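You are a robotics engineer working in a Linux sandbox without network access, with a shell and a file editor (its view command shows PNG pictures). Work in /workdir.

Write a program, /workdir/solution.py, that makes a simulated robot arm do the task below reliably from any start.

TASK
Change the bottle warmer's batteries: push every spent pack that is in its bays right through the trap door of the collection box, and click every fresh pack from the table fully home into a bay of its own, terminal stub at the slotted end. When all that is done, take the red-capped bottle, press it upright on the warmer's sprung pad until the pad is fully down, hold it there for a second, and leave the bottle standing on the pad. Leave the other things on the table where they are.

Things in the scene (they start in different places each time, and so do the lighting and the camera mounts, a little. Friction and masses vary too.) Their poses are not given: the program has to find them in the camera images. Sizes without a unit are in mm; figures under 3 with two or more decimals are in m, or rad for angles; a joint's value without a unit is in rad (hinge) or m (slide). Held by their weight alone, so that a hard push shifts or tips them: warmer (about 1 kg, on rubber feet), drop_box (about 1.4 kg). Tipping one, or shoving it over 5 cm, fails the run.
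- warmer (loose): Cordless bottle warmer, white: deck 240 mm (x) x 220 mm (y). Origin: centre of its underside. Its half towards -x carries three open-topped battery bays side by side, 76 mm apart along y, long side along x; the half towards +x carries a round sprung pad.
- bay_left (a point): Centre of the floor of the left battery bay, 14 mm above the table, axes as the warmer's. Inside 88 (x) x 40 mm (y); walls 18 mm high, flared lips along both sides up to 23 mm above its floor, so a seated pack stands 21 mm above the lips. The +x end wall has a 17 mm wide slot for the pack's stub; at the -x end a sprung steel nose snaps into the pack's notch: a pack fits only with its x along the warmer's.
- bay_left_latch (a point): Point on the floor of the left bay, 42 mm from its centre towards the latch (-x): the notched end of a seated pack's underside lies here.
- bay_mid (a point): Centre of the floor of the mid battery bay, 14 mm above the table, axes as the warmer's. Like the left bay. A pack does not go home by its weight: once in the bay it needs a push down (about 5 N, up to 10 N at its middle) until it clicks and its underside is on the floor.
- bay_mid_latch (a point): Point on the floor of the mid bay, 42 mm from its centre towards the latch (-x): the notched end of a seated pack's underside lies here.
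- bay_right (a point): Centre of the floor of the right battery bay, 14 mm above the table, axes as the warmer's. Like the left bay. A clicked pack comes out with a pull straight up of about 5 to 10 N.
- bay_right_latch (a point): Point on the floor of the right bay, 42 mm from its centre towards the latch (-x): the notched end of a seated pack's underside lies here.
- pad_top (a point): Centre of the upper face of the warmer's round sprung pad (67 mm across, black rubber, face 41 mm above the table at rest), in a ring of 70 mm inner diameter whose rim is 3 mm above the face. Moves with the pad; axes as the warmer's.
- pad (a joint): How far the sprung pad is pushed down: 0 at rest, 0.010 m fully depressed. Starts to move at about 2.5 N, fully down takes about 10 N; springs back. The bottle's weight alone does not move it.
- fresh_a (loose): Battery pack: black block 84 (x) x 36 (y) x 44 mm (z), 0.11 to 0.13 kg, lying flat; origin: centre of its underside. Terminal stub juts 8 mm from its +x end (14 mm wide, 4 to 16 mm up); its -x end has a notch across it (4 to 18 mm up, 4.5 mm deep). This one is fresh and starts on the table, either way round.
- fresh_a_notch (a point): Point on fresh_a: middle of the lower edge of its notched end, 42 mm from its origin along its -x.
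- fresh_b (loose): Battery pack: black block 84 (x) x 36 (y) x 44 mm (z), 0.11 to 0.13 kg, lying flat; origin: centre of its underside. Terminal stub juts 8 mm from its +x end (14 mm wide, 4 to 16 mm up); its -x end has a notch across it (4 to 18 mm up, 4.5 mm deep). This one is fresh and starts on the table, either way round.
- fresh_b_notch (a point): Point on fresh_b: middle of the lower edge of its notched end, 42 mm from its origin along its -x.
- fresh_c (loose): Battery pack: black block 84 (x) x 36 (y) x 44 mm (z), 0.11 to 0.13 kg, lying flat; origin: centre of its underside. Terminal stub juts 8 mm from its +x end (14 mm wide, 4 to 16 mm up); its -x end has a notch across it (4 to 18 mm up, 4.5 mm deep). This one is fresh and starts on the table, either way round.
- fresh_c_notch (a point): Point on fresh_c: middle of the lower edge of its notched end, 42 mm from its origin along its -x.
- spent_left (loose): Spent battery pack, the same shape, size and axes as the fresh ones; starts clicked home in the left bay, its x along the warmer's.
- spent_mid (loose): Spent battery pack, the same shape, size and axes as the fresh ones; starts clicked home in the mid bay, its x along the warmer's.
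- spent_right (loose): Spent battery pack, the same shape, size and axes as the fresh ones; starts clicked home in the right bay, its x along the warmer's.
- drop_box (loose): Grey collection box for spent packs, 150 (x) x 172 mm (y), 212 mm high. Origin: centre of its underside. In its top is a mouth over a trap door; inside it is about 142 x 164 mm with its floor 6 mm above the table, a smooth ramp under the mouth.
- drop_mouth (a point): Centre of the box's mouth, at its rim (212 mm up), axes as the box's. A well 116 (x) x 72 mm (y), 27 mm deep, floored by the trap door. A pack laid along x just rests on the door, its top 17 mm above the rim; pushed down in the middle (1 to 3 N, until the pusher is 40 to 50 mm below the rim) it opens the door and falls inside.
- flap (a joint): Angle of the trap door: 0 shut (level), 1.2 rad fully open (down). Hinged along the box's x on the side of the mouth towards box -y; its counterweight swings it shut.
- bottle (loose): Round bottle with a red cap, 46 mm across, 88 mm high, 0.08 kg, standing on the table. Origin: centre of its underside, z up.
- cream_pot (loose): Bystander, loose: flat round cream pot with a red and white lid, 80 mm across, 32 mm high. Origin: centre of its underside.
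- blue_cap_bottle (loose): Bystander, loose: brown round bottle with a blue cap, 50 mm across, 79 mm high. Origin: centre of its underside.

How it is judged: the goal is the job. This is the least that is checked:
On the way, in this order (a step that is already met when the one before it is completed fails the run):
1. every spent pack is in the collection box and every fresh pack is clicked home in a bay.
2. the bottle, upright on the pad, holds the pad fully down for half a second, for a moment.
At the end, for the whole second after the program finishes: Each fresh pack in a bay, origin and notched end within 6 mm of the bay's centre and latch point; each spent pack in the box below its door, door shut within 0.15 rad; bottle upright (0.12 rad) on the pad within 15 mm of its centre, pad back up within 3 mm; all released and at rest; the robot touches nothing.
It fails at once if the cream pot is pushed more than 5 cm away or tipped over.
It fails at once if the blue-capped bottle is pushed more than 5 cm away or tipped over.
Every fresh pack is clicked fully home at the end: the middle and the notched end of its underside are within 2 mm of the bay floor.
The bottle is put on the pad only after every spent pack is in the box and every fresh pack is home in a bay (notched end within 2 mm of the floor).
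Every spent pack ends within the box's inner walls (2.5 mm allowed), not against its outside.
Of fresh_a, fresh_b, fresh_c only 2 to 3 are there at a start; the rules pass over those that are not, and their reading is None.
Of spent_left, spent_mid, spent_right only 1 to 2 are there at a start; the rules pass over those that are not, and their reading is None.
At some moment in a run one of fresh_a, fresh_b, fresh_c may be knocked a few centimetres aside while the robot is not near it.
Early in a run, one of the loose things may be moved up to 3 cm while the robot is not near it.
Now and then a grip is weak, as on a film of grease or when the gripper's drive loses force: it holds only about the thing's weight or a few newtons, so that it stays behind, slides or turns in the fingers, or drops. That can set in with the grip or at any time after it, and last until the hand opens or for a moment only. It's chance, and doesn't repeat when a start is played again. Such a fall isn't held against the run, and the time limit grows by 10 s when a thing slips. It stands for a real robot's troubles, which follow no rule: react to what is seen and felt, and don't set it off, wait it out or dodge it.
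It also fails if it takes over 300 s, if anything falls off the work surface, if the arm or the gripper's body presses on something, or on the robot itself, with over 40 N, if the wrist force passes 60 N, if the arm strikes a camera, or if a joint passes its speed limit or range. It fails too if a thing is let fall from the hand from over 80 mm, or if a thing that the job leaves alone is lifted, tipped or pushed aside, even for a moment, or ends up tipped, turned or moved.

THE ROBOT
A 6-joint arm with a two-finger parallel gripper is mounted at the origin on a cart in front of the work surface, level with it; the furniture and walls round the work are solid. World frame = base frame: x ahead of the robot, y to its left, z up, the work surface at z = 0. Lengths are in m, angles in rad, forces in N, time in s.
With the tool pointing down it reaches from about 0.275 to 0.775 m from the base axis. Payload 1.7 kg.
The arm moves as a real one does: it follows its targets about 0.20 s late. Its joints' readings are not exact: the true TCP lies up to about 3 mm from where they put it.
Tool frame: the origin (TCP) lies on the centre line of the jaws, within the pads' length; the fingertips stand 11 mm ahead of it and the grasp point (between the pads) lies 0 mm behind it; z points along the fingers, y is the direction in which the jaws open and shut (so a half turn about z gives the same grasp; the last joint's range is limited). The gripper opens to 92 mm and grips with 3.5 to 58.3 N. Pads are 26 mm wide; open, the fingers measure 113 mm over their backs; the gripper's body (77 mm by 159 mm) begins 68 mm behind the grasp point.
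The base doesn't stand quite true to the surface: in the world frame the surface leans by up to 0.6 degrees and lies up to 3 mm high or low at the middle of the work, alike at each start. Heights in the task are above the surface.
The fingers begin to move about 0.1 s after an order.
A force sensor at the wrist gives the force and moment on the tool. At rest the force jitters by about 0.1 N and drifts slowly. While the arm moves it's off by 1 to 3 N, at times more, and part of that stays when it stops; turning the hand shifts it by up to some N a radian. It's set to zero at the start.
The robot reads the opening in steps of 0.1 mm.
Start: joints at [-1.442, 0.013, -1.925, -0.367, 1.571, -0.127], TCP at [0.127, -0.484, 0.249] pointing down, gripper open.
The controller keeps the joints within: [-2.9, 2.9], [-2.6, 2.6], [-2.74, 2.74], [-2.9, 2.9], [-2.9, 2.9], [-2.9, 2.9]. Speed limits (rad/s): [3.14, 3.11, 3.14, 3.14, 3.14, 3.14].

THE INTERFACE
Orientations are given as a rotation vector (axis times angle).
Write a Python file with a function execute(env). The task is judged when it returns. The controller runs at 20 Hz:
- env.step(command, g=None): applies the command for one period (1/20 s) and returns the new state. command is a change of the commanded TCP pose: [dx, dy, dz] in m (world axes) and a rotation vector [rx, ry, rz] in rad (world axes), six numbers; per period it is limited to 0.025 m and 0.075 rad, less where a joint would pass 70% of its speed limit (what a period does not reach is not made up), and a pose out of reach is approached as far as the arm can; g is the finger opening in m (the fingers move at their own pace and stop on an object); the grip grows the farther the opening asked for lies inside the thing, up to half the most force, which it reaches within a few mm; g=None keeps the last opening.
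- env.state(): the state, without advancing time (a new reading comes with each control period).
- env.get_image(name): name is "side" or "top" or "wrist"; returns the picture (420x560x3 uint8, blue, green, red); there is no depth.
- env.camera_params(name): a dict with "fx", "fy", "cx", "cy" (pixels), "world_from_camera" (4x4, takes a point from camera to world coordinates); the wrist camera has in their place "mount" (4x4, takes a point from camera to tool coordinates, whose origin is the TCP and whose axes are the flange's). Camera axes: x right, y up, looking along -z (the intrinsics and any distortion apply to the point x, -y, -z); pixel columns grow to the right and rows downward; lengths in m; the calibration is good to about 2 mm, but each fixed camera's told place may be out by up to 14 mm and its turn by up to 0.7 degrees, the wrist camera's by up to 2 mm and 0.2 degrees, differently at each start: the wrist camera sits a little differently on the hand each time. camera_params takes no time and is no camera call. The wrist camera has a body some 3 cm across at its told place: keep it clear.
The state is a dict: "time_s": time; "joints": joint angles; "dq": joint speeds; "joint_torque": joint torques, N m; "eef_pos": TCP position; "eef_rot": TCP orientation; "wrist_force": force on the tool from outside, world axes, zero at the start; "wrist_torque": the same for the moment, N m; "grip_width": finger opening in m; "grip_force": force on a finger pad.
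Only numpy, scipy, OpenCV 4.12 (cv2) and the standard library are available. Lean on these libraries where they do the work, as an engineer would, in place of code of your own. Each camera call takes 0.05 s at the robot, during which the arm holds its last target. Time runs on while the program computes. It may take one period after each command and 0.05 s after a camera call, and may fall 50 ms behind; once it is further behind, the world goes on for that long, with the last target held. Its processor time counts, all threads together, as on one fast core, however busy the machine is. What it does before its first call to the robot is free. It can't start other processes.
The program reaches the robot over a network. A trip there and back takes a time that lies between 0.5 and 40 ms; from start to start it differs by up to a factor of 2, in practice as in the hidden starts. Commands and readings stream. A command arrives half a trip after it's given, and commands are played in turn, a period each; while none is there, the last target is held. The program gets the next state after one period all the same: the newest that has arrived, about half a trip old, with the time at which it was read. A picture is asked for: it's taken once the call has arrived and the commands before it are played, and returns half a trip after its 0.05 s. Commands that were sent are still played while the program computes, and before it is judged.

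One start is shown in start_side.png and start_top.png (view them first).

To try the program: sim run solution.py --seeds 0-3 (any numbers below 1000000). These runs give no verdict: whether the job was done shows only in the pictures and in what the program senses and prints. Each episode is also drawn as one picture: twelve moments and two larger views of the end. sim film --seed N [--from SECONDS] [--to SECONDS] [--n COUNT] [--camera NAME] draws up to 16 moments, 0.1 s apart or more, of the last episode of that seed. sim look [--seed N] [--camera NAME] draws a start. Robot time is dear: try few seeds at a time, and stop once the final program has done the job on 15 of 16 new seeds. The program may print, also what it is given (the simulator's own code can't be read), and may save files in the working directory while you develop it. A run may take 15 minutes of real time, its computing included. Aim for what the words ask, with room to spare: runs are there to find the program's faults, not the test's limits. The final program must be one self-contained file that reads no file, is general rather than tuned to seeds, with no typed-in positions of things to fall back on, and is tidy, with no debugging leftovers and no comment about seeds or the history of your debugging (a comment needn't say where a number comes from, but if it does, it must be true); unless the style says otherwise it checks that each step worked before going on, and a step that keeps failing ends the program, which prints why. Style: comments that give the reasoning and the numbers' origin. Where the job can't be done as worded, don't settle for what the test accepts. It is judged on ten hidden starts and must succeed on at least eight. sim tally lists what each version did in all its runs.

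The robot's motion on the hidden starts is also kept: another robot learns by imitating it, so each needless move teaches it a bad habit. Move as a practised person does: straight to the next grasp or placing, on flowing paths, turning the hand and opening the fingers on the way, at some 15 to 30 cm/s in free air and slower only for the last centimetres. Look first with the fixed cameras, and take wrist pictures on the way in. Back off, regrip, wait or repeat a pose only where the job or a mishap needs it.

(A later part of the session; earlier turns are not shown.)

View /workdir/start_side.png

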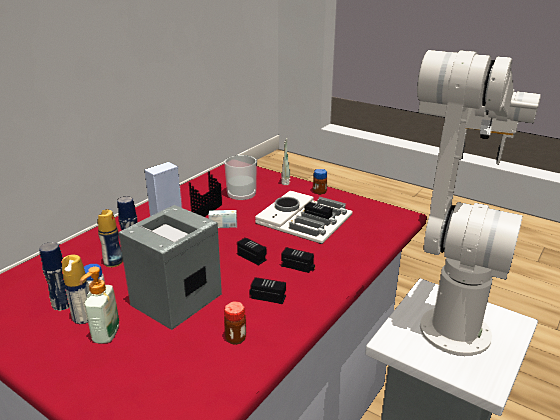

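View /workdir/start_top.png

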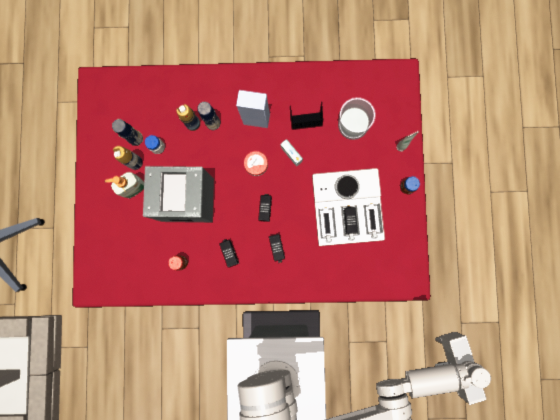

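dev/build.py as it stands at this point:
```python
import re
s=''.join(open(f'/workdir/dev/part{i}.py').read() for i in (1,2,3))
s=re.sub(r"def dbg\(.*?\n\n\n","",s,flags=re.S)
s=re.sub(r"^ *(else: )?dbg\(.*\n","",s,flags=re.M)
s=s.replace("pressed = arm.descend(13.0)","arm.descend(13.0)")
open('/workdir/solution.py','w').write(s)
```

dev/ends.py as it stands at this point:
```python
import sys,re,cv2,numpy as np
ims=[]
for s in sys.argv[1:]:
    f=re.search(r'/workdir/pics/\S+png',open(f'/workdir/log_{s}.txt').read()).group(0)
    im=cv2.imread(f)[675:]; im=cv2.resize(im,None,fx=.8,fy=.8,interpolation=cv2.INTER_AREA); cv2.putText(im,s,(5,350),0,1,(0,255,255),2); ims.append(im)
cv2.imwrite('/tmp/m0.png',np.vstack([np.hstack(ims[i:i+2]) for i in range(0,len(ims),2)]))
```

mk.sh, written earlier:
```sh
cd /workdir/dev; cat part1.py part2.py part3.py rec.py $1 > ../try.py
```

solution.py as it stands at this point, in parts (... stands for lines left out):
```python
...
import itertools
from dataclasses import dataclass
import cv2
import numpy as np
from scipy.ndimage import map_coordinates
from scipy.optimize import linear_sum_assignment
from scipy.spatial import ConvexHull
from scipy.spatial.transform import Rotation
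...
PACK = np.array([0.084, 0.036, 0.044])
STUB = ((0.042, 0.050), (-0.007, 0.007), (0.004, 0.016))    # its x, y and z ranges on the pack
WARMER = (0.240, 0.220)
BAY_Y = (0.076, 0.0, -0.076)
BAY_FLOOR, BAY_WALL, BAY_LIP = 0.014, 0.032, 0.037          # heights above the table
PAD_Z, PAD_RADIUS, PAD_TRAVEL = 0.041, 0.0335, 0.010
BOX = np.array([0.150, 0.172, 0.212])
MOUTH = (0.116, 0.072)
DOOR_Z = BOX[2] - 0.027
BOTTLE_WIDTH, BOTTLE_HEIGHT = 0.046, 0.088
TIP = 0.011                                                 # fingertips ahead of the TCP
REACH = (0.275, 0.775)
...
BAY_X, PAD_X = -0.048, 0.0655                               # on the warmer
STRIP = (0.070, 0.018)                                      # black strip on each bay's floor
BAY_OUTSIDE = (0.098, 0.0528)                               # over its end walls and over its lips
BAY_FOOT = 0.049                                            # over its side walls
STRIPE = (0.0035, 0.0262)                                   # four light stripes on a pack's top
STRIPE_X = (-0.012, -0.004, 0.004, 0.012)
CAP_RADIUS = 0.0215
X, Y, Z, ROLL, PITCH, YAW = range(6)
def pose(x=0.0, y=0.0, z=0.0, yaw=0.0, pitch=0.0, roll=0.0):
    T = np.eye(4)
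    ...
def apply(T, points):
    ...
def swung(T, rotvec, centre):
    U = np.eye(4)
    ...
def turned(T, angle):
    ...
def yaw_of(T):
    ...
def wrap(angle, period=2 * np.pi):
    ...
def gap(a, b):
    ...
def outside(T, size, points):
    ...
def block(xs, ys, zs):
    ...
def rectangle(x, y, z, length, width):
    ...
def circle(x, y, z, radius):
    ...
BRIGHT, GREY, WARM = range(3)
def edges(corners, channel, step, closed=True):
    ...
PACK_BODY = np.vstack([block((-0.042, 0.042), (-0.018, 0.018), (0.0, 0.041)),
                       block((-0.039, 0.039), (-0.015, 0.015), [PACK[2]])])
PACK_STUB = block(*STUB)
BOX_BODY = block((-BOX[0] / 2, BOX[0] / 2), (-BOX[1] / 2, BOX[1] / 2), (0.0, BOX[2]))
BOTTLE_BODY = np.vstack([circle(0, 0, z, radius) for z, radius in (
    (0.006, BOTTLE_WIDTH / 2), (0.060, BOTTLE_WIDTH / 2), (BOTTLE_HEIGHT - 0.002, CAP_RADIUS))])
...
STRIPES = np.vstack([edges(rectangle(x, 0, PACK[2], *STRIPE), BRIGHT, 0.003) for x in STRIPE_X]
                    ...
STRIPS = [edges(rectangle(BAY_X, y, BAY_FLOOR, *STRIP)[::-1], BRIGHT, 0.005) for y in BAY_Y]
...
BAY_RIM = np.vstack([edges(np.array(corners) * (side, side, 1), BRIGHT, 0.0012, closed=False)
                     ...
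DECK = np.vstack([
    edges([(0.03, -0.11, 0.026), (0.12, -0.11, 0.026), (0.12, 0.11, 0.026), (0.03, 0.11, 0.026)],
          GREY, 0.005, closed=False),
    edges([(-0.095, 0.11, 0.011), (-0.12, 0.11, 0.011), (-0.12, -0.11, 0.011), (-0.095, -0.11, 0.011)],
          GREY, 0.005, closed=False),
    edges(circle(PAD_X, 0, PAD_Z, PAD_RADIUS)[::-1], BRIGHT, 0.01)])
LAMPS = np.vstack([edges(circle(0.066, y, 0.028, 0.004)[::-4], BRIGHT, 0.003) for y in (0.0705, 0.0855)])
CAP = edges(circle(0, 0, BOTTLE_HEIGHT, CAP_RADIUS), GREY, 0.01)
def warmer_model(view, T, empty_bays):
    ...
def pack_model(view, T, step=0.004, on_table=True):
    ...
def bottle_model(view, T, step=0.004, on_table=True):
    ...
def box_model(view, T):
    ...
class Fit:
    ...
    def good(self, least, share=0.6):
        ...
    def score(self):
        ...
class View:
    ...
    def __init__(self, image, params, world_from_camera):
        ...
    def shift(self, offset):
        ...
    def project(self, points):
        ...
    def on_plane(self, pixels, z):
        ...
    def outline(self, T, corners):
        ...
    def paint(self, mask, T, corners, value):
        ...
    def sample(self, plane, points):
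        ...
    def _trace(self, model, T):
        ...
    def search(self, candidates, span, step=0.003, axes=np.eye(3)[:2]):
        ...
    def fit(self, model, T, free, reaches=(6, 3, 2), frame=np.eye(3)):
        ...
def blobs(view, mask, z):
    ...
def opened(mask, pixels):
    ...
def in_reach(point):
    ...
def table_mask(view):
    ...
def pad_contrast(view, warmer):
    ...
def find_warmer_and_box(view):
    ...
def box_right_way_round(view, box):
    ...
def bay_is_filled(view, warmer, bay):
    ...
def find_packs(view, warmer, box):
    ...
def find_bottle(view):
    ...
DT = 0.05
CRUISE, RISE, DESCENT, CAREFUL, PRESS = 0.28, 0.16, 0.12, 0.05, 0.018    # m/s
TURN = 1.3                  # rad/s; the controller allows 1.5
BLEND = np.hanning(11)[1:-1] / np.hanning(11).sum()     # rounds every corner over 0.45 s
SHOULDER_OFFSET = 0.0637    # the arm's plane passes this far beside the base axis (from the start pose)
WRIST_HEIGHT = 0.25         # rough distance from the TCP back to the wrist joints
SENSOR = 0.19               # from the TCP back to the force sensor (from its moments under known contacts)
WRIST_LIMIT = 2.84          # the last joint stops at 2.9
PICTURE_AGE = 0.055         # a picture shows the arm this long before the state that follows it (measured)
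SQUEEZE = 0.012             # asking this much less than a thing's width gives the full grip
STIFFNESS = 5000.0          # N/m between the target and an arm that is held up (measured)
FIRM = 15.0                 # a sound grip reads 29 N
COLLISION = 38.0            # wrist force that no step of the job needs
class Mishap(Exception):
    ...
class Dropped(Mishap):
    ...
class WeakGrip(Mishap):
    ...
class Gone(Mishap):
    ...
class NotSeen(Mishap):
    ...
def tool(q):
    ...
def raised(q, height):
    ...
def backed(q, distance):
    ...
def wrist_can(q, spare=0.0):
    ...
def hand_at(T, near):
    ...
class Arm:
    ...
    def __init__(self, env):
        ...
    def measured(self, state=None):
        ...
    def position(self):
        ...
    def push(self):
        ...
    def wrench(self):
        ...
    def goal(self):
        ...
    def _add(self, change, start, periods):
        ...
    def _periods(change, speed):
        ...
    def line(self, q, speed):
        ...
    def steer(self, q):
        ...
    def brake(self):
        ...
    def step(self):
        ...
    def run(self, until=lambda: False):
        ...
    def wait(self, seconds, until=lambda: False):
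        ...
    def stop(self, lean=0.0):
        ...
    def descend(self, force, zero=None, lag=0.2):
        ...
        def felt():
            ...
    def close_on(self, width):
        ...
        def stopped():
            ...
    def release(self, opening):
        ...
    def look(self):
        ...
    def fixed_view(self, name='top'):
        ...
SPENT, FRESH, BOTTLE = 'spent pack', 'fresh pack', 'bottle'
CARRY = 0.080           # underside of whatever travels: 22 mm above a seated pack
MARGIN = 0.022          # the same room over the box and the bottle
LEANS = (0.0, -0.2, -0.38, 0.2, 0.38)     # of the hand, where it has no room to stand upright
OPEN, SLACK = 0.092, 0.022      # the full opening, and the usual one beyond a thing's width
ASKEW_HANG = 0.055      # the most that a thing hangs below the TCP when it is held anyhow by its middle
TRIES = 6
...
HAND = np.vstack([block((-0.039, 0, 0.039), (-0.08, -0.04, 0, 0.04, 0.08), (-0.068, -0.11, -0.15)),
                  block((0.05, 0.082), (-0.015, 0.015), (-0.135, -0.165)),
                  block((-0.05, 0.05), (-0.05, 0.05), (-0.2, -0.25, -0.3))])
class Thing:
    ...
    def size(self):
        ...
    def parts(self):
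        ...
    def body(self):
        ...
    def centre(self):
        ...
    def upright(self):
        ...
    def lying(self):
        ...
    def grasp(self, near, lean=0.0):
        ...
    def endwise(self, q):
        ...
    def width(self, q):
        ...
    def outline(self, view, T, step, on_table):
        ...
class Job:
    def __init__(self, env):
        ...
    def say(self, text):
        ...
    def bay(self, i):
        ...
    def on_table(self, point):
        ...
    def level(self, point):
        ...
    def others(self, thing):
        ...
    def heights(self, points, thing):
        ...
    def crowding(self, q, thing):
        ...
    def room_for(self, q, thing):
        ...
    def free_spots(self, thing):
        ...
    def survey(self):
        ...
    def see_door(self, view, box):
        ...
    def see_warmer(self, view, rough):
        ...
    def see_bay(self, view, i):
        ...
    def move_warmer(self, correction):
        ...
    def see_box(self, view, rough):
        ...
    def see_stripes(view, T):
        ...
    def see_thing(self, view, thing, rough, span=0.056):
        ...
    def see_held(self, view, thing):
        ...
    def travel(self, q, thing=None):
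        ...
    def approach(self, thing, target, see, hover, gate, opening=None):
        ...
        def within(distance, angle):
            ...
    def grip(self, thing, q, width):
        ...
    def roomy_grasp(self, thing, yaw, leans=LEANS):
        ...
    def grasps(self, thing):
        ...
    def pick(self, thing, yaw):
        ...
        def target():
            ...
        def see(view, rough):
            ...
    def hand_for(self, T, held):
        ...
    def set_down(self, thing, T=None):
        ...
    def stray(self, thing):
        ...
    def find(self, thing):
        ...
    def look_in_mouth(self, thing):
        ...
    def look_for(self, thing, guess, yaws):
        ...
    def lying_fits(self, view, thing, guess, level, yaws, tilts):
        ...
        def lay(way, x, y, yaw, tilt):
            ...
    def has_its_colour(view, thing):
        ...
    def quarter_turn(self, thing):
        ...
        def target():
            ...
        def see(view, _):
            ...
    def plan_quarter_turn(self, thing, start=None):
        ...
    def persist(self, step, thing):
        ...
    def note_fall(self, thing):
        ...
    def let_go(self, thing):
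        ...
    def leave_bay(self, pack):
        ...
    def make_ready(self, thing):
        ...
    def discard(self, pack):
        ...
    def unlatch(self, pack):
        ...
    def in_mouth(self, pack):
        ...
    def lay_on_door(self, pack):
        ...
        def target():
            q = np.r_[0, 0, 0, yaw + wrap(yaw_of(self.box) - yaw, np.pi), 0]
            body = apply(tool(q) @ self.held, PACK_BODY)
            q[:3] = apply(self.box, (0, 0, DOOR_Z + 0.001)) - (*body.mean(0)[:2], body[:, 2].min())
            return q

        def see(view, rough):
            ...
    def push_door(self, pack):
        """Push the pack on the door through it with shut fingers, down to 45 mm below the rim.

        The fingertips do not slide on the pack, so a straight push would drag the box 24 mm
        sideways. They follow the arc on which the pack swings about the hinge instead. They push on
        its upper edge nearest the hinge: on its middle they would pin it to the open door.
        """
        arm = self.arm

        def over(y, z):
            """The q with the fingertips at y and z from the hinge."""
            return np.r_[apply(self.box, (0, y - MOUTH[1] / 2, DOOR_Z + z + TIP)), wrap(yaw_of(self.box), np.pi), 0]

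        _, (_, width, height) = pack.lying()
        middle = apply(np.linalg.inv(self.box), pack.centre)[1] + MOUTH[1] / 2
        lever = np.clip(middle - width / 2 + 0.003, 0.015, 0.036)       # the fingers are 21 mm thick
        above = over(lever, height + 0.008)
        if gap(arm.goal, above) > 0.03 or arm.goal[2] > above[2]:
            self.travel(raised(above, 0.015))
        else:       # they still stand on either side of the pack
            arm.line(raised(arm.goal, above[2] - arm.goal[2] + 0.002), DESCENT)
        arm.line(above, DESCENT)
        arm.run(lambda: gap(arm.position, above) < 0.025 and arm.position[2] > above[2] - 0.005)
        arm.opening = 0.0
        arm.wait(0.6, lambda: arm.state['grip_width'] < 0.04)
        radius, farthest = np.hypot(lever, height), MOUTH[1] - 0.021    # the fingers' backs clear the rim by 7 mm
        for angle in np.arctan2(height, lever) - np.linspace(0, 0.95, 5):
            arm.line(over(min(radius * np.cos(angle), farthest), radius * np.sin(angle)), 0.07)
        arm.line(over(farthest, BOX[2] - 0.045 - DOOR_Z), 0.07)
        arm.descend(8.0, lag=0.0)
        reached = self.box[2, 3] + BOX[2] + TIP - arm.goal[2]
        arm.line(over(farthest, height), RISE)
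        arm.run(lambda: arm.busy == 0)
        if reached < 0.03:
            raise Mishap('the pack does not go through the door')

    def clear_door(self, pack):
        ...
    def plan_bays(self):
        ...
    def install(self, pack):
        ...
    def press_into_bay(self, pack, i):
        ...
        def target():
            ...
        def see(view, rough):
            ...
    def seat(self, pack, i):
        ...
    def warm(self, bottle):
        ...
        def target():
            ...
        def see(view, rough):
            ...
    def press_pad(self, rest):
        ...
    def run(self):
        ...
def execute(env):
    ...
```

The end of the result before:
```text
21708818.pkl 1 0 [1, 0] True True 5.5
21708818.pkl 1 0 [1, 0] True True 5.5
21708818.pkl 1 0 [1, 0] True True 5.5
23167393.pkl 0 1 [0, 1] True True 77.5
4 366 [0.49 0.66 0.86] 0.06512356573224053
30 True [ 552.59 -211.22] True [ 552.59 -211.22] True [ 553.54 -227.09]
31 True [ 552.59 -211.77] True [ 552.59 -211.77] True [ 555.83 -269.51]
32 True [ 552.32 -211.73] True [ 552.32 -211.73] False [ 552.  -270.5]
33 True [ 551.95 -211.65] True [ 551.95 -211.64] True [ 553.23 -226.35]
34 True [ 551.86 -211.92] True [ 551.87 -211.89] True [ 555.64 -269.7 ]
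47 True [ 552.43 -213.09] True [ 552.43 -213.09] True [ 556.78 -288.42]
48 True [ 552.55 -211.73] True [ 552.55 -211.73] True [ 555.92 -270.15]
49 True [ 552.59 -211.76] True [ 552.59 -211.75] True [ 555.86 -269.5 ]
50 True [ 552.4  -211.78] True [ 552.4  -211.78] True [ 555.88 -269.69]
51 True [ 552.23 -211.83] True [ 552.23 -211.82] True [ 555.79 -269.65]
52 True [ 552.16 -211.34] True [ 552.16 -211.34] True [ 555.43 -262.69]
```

```bash
cd /workdir/dev; sh mk.sh; python3 build.py; cd ..; (cat try.py; cat <<'E'

_sb=Job.see_bay; _B=[(.004,0),(0,0),(-.004,0)]
def _biased(self,view,i):
    _sb(self,view,i)
    if abs(apply(np.linalg.inv(self.bay(i)), view.eye)[1]) < 0.02: self.move_warmer(pose(*_B[sum(1 for p in self.bays if p and p.kind==FRESH)]))
Job.see_bay=_biased
E
) > tryA.py; sim run tryA.py --seeds 304 > log3.txt 2>&1; grep -v -E "pitch|held|pack [01]|door|box|change|width" log3.txt | cut -c1-150; python3 -m pyflakes solution.py;  awk 'length>120{print FNR": "length": "$0}' solution.py
```

```text
seed 304: ran (72.15 s, 0.21 s of it while the program computed)
  peaks (forces smoothed over 0.04 s; joint_speed as a share of its limit): {'wrist_N': 26.2, 'joint_speed': 0.36}
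  printed:
      0.3 s  1 spent and 3 fresh packs
          warmer 1 [ 558.9 -210.3    2.9] [ 2.2  0.1 -0. ] 161/173
          warmer 0 [ 559.6 -208.4    2.8] [2.4 0.1 0. ] 161/184
          warmer 1 [ 557.1 -205.9    2.7] [ 3.1  0.1 -0. ] 140/156
          warmer 0 [ 557.2 -207.6    2.4] [ 2.8  0.1 -0. ] 152/173
          rim 0 [-0.4  0.3  0. ] [ 0.   0.1 -0. ] 52/53
          press 1 [-2.7  0.2 12.1] 13.167547863334503
     18.6 s  the pack has caught on a wall of the bay
          wall 0 [41.2  3.2]
          warmer 1 [ 557.2 -207.7    2.3] [2.7 0.1 0. ] 113/136
          rim 0 [-0.3  0.1  0. ] [-0.   0.1  0. ] 28/28
          warmer 0 [ 557.3 -207.7    2.3] [2.8 0.1 0. ] 114/135
          rim 0 [-0.3  0.2  0. ] [-0.   0.1 -0. ] 25/25
          press 1 [-2.8  0.3 11.7] 14.577100814591931
     21.0 s  the pack has caught on a wall of the bay
          wall 0 [42.4 -3.6]
          warmer 1 [ 557.3 -207.5    2.4] [ 2.8  0.1 -0. ] 106/142
          rim 0 [-0.2  0.1  0. ] [0.  0.1 0. ] 34/34
          warmer 0 [ 557.4 -207.4    2.7] [2.8 0.1 0. ] 103/140
          rim 0 [-0.3  0.   0. ] [-0.   0.1 -0. ] 34/34
          press 1 [-3.4  0.5 12.3] 11.342304826205352
     23.4 s  the pack has caught on a wall of the bay
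          wall 0 [30.6 -1.9]
     24.3 s  fresh pack: it does not go into the bay
          warmer 1 [ 556.1 -206.8    0.4] [2.9 0.1 0. ] 152/157
          warmer 0 [ 556.6 -207.3    0.1] [2.8 0.1 0. ] 157/160
          rim 0 [-0.4  0.8  0. ] [-0.   0.1  0. ] 68/68
          press 1 [-3.1  3.1 12.6] 16.199404209329757
     32.9 s  the pack has caught on a wall of the bay
          wall 0 [43.4 -0.3]
          warmer 1 [ 557.1 -207.6    0.5] [ 2.8  0.1 -0. ] 101/107
          rim 0 [-0.2  0.9  0. ] [ 0.   0.1 -0. ] 30/30
          warmer 0 [ 557.  -207.6    0.6] [ 2.8  0.1 -0. ] 100/107
          rim 0 [-0.1  0.9  0. ] [0.  0.1 0. ] 27/27
          press 1 [-3.2  4.3 13.1] 16.92177387377232
     35.1 s  the pack has caught on a wall of the bay
          wall 0 [37.6 -8. ]
          warmer 1 [ 556.9 -207.5    0.3] [2.8 0.1 0. ] 105/124
          rim 0 [-0.3  0.9  0. ] [-0.   0.1  0. ] 30/30
          warmer 0 [ 557.  -207.5    0.3] [2.8 0.1 0. ] 107/124
          rim 0 [-0.6  0.6  0. ] [-0.   0.1 -0. ] 31/31
          press 1 [-7.7  5.7 16.5] -0.6031686939145242
          seat 0 [-43.9  -0.2  -0.5  40.1  -0.7  -0.5]
     38.8 s  clicked a fresh pack home
          warmer 1 [ 556.6 -207.1    1.8] [2.9 0.1 0. ] 122/127
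          warmer 0 [ 557.5 -207.8    2.3] [2.8 0.1 0. ] 116/138
          rim 0 [-0.4  0.3  0. ] [-0.   0.1 -0. ] 61/62
          press 1 [-3.1  1.4 15.6] -2.5759131038254406
          seat 0 [-40.4  -1.1  -2.2  43.6  -0.9  -2.2]
     46.5 s  clicked a fresh pack home
          warmer 1 [ 554.2 -210.5    1. ] [3.4 0.1 0. ] 121/124
          rim 0 [0.1 0.  0. ] [0.  0.1 0. ] 110/118
          warmer 0 [ 553.3 -210.6    0.8] [ 3.1  0.1 -0. ] 80/85
          rim 0 [0.4 0.2 0. ] [0.  0.1 0. ] 37/37
          press 1 [ 5.1  2.3 12.3] 11.512505352389686
     54.3 s  the pack has caught on a wall of the bay
          wall 0 [-37.8  -4.7]
          warmer 1 [ 553.2 -210.9    0.4] [3.  0.1 0. ] 72/78
          rim 0 [0.  0.2 0. ] [0.  0.1 0. ] 10/10
          warmer 0 [ 552.9 -210.7    0.2] [ 3.1  0.1 -0. ] 72/81
          rim 0 [0.6 0.4 0. ] [-0.   0.1  0. ] 28/28
          press 1 [-3.5  2.7 13.2] -0.3638036489515273
          seat 0 [-39.4  -0.8  -0.2  44.6  -0.4  -0.2]
     58.5 s  clicked a fresh pack home
          bottle 1 [430.7 293.2  -3.2] [0.  0.1 0. ] 82/89
          bottle 0 [429.7 294.9  -3.2] [0.  0.1 0. ] 97/101
          warmer 1 [ 553.7 -210.3    0.7] [3.  0.1 0. ] 155/168
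          warmer 0 [ 554.1 -211.5    1.1] [3.1 0.1 0. ] 135/159
          pad 0 14.884182643890275 -8.556245367420543
          cap 0 [5.8 6.9 7.6]
     70.6 s  the bottle stands on the pad
    /workdir/data/r_24915085.pkl
seed 304 drawn, picture: /workdir/pics/film_137_304.png
1 run
```

```bash
cd /workdir; md5sum solution.py; for g in "500 501 502 503" "504 505 506 507"; do (for s in $g; do sim run solution.py --seeds $s > log_$s.txt 2>&1 & done; wait); done; cat log_50[0-7].txt | grep -v -E "printed|^1 run|drawn"; sim tally | tail -1; python3 dev/ends.py 500 501 502 503 504 505 506 507
```

View /tmp/m0.png

```text
0b09e65f289320ac58f5d3287ec0883b  solution.py
seed 500: ran (55.48 s, 0.49 s of it while the program computed)
  peaks (forces smoothed over 0.04 s; joint_speed as a share of its limit): {'wrist_N': 24.85, 'joint_speed': 0.36}
      0.2 s  2 spent and 2 fresh packs
     12.2 s  pushed a spent pack through the door
     15.6 s  fresh pack: the grip has gone weak
     16.1 s  fresh pack: it slipped out of the fingers
     23.9 s  clicked a fresh pack home
     34.1 s  pushed a spent pack through the door
     42.1 s  clicked a fresh pack home
     54.2 s  the bottle stands on the pad
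seed 501: ran (62.85 s, 0.39 s of it while the program computed)
  peaks (forces smoothed over 0.04 s; joint_speed as a share of its limit): {'wrist_N': 31.01, 'joint_speed': 0.38}
      0.3 s  2 spent and 3 fresh packs
     12.6 s  pushed a spent pack through the door
     20.7 s  clicked a fresh pack home
     31.0 s  pushed a spent pack through the door
     39.7 s  clicked a fresh pack home
     48.8 s  clicked a fresh pack home
     61.5 s  the bottle stands on the pad
seed 502: ran (61.65 s, 0.27 s of it while the program computed)
  peaks (forces smoothed over 0.04 s; joint_speed as a share of its limit): {'wrist_N': 26.83, 'joint_speed': 0.37}
      0.3 s  2 spent and 3 fresh packs
     12.2 s  pushed a spent pack through the door
     20.3 s  clicked a fresh pack home
     30.5 s  pushed a spent pack through the door
     38.7 s  clicked a fresh pack home
     48.3 s  clicked a fresh pack home
     60.3 s  the bottle stands on the pad
seed 503: ran (47.24 s, 0.21 s of it while the program computed)
  peaks (forces smoothed over 0.04 s; joint_speed as a share of its limit): {'wrist_N': 29.05, 'joint_speed': 0.37}
      0.2 s  1 spent and 2 fresh packs
     11.8 s  pushed a spent pack through the door
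     20.7 s  clicked a fresh pack home
     30.5 s  clicked a fresh pack home
     34.7 s  bottle: the grip has gone weak
     35.3 s  bottle: it slipped out of the fingers
     45.9 s  the bottle stands on the pad
seed 504: ran (61.95 s, 0.29 s of it while the program computed)
  peaks (forces smoothed over 0.04 s; joint_speed as a share of its limit): {'wrist_N': 22.22, 'joint_speed': 0.38}
      0.3 s  1 spent and 3 fresh packs
     11.8 s  pushed a spent pack through the door
     15.4 s  fresh pack: the grip has gone weak
     25.1 s  clicked a fresh pack home
     28.6 s  fresh pack: the grip has gone weak
     29.0 s  fresh pack: it slipped out of the fingers
     37.4 s  clicked a fresh pack home
     47.2 s  clicked a fresh pack home
     60.6 s  the bottle stands on the pad
seed 505: ran (51.92 s, 0.35 s of it while the program computed)
  peaks (forces smoothed over 0.04 s; joint_speed as a share of its limit): {'wrist_N': 25.4, 'joint_speed': 0.37}
      0.3 s  1 spent and 3 fresh packs
     12.1 s  pushed a spent pack through the door
     20.5 s  clicked a fresh pack home
     29.9 s  clicked a fresh pack home
     37.9 s  clicked a fresh pack home
     50.6 s  the bottle stands on the pad
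seed 506: ran (61.1 s, 0.33 s of it while the program computed)
  peaks (forces smoothed over 0.04 s; joint_speed as a share of its limit): {'wrist_N': 24.87, 'joint_speed': 0.36}
      0.2 s  2 spent and 3 fresh packs
     11.7 s  pushed a spent pack through the door
     19.6 s  clicked a fresh pack home
     29.7 s  pushed a spent pack through the door
     37.9 s  clicked a fresh pack home
     47.1 s  clicked a fresh pack home
     59.8 s  the bottle stands on the pad
seed 507: ran (51.78 s, 0.57 s of it while the program computed)
  peaks (forces smoothed over 0.04 s; joint_speed as a share of its limit): {'wrist_N': 27.47, 'joint_speed': 0.36}
      0.3 s  1 spent and 3 fresh packs
     12.3 s  pushed a spent pack through the door
     20.7 s  clicked a fresh pack home
     29.6 s  clicked a fresh pack home
     38.0 s  clicked a fresh pack home
     50.5 s  the bottle stands on the pad
version 42, solution.py as it stands: 8 runs, on seeds 500-507; peak wrist force 31 N, highest fall 77 mm, largest shift of a thing to be left alone 0 mm
```

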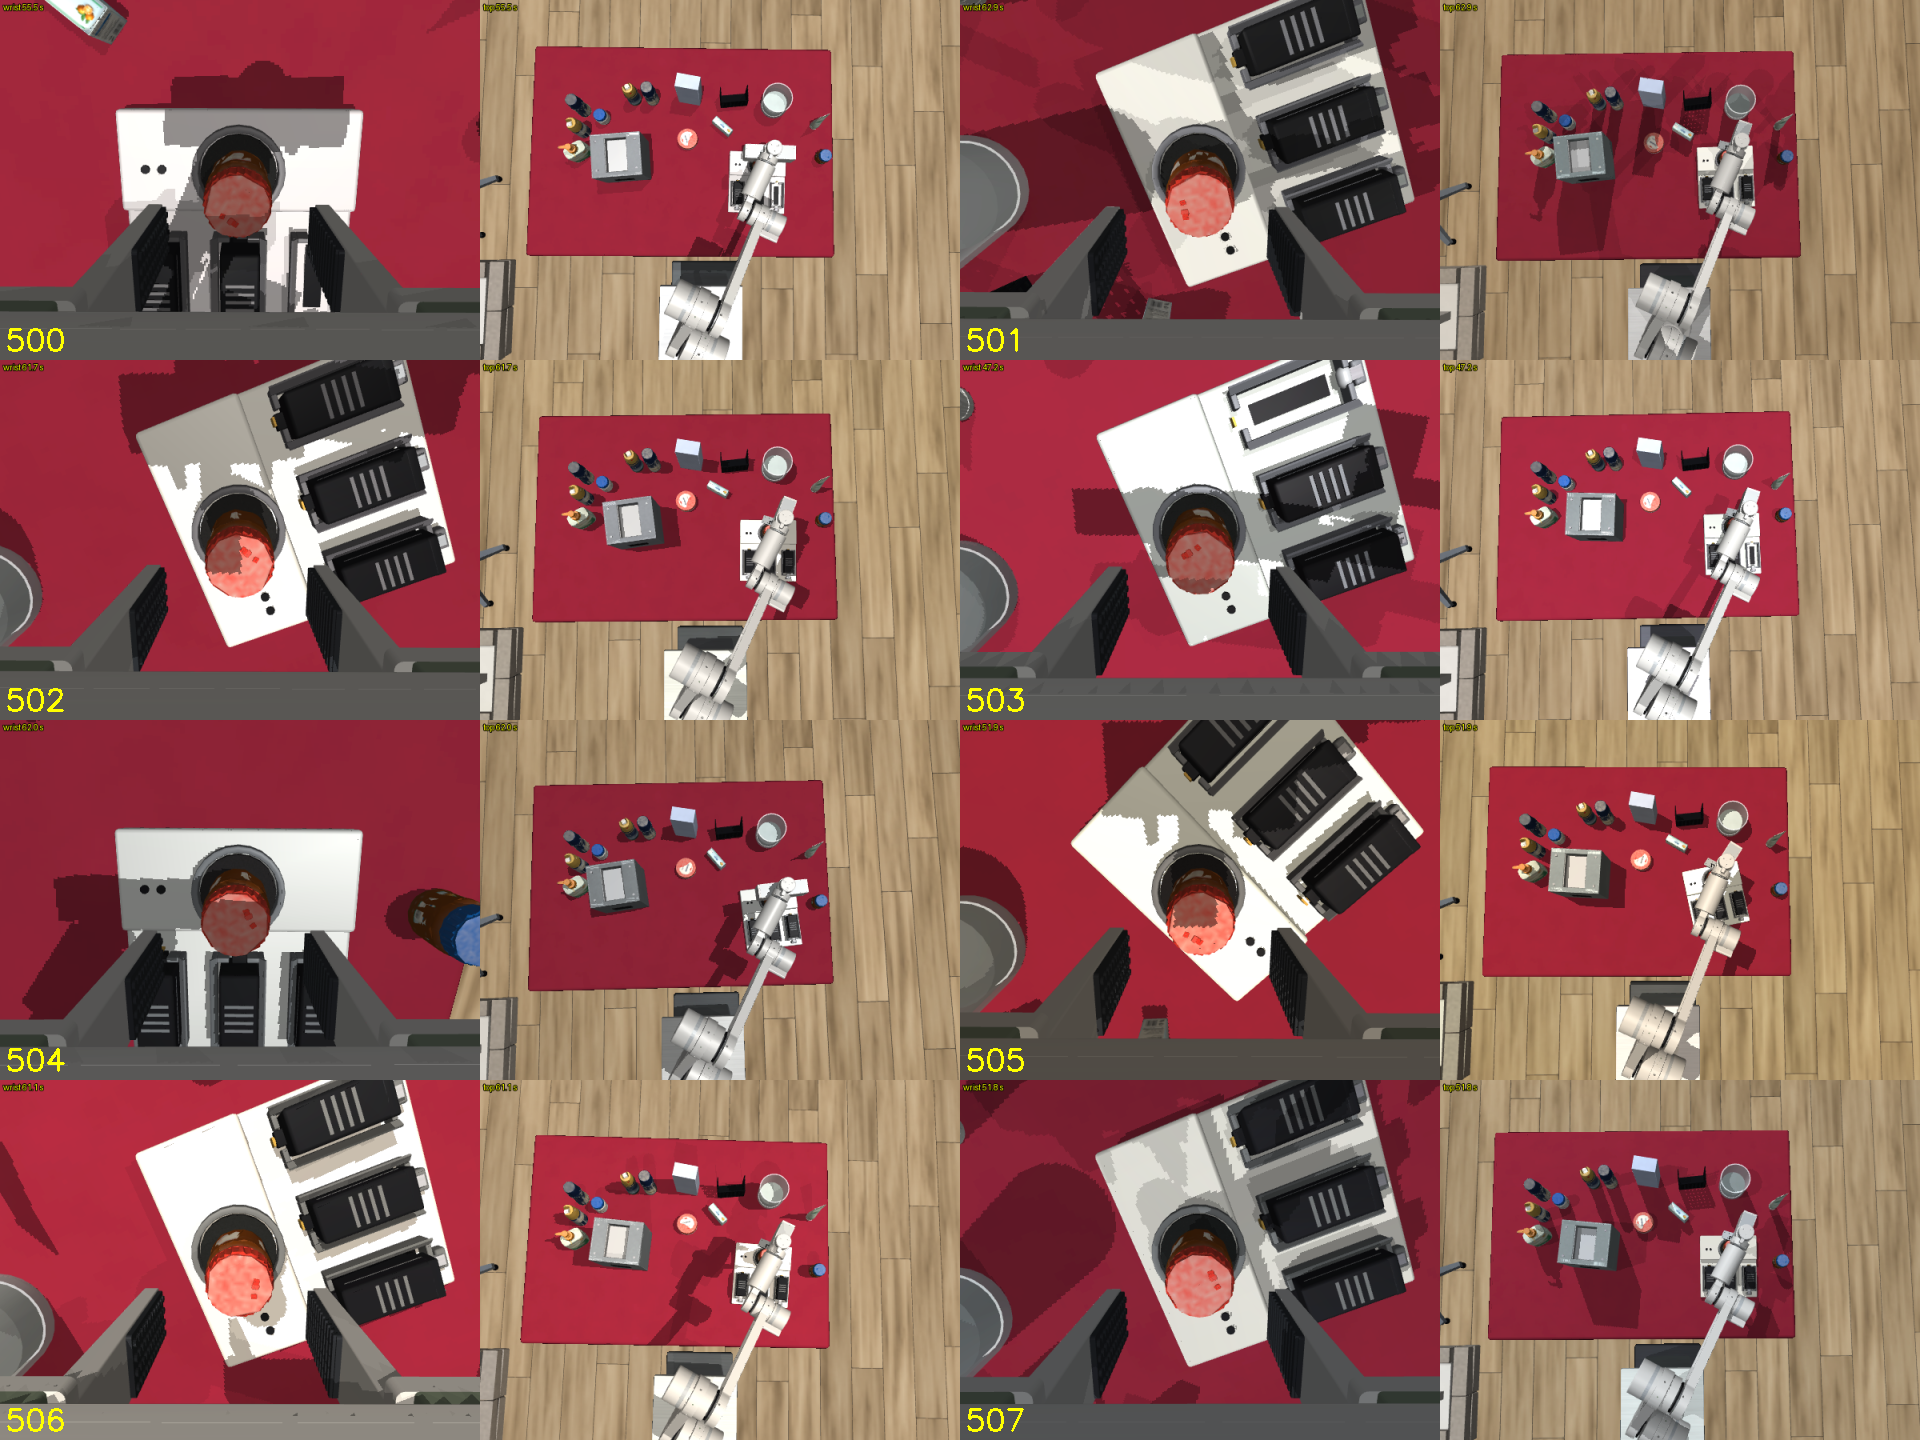

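```bash
cd /workdir/dev; mko(){ (cat part1.py part2.py part3.py; echo "NSP=$1; $3"; cat only.py) > ../$2; }
for s in 500 501 502 503 504 505 506 507; do mko 1 f$s.py "S=$s"; done; cd ..; for g in "500 501 502 503" "504 505 506 507"; do (for s in $g; do sim run f$s.py --seeds $s > /tmp/l$s.txt 2>&1 & done; wait); done; sim tally | cut -c1-110
```

```text
versions 1-38: 134 runs
version 39, tryA.py: 1 runs, on seeds 304; peak wrist force 45 N, highest fall 33 mm, largest shift of a thing
version 40, tryA.py: 1 runs, on seeds 304; peak wrist force 31 N, highest fall 28 mm, largest shift of a thing
version 41, tryA.py: 1 runs, on seeds 304; peak wrist force 26 N, highest fall 27 mm, largest shift of a thing
version 42, solution.py as it stands: 8 runs, on seeds 500-507; peak wrist force 31 N, highest fall 77 mm, lar
version 43, f502.py: 1 runs, on seeds 502; peak wrist force 12 N, highest fall 58 mm, largest shift of a thing
version 44, f503.py: 1 runs, on seeds 503; peak wrist force 18 N, highest fall 77 mm, largest shift of a thing
version 45, f500.py: 1 runs, on seeds 500; peak wrist force 25 N, highest fall 67 mm, largest shift of a thing
version 46, f501.py: 1 runs, on seeds 501; peak wrist force 16 N, highest fall 61 mm, largest shift of a thing
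version 47, f505.py: 1 runs, on seeds 505; peak wrist force 18 N, highest fall 68 mm, largest shift of a thing
version 48, f507.py: 1 runs, on seeds 507; peak wrist force 13 N, highest fall 68 mm, largest shift of a thing
version 49, f506.py: 1 runs, on seeds 506; peak wrist force 13 N, highest fall 60 mm, largest shift of a thing
version 50, f504.py: 1 runs, on seeds 504; peak wrist force 17 N, highest fall 59 mm, largest shift of a thing
```

```bash
cd /workdir; cat > dev/var.py <<'E'
import sys
def make(name,edge=.003,speed=.07,far=.021,swing=.95,off=0.0,depth=.045,nsp=1):
    s=open('/workdir/solution.py').read()
    def r(a,b):
        nonlocal s
        assert a in s,a
        s=s.replace(a,b)
    r("width / 2 + 0.003, 0.015, 0.036)",f"width / 2 + {edge}, 0.008, 0.04)")
    r("radius * np.sin(angle)), 0.07)",f"radius * np.sin(angle)), {speed})")
    r("BOX[2] - 0.045 - DOOR_Z), 0.07)",f"BOX[2] - {depth} - DOOR_Z), {speed})")
    r("MOUTH[1] - 0.021",f"MOUTH[1] - {far}")
    r("np.linspace(0, 0.95, 5)",f"np.linspace(0, {swing}, 5)")
    r("(0, 0, DOOR_Z + 0.001)",f"(0, {off}, DOOR_Z + 0.001)")
    open(f'/workdir/{name}.py','w').write(s+f"\nNSP={nsp}\n"+open('/workdir/dev/only.py').read())
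E
cd dev; python3 -c "
from var import make
make('va',speed=.03); make('vb',speed=.15); make('vc',edge=.010); make('vd',edge=.016,far=.017,depth=.034)"; cd ..; (for v in va vb vc vd; do sim run $v.py --seeds 503 > /tmp/$v.txt 2>&1 & done; wait); grep -h -E "pushed|Stopped|spent pack:" /tmp/v[a-d].txt; sim tally | tail -5 | cut -c1-100
```

```text
     13.4 s  pushed a spent pack through the door
     11.2 s  pushed a spent pack through the door
     11.8 s  pushed a spent pack through the door
     11.6 s  pushed a spent pack through the door
version 50, f504.py: 1 runs, on seeds 504; peak wrist force 17 N, highest fall 59 mm, largest shift 
version 51, vc.py: 1 runs, on seeds 503; peak wrist force 18 N, highest fall 35 mm, largest shift of
version 52, vd.py: 1 runs, on seeds 503; peak wrist force 18 N, highest fall 77 mm, largest shift of
version 53, vb.py: 1 runs, on seeds 503; peak wrist force 19 N, highest fall 67 mm, largest shift of
version 54, va.py: 1 runs, on seeds 503; peak wrist force 19 N, highest fall 48 mm, largest shift of
```

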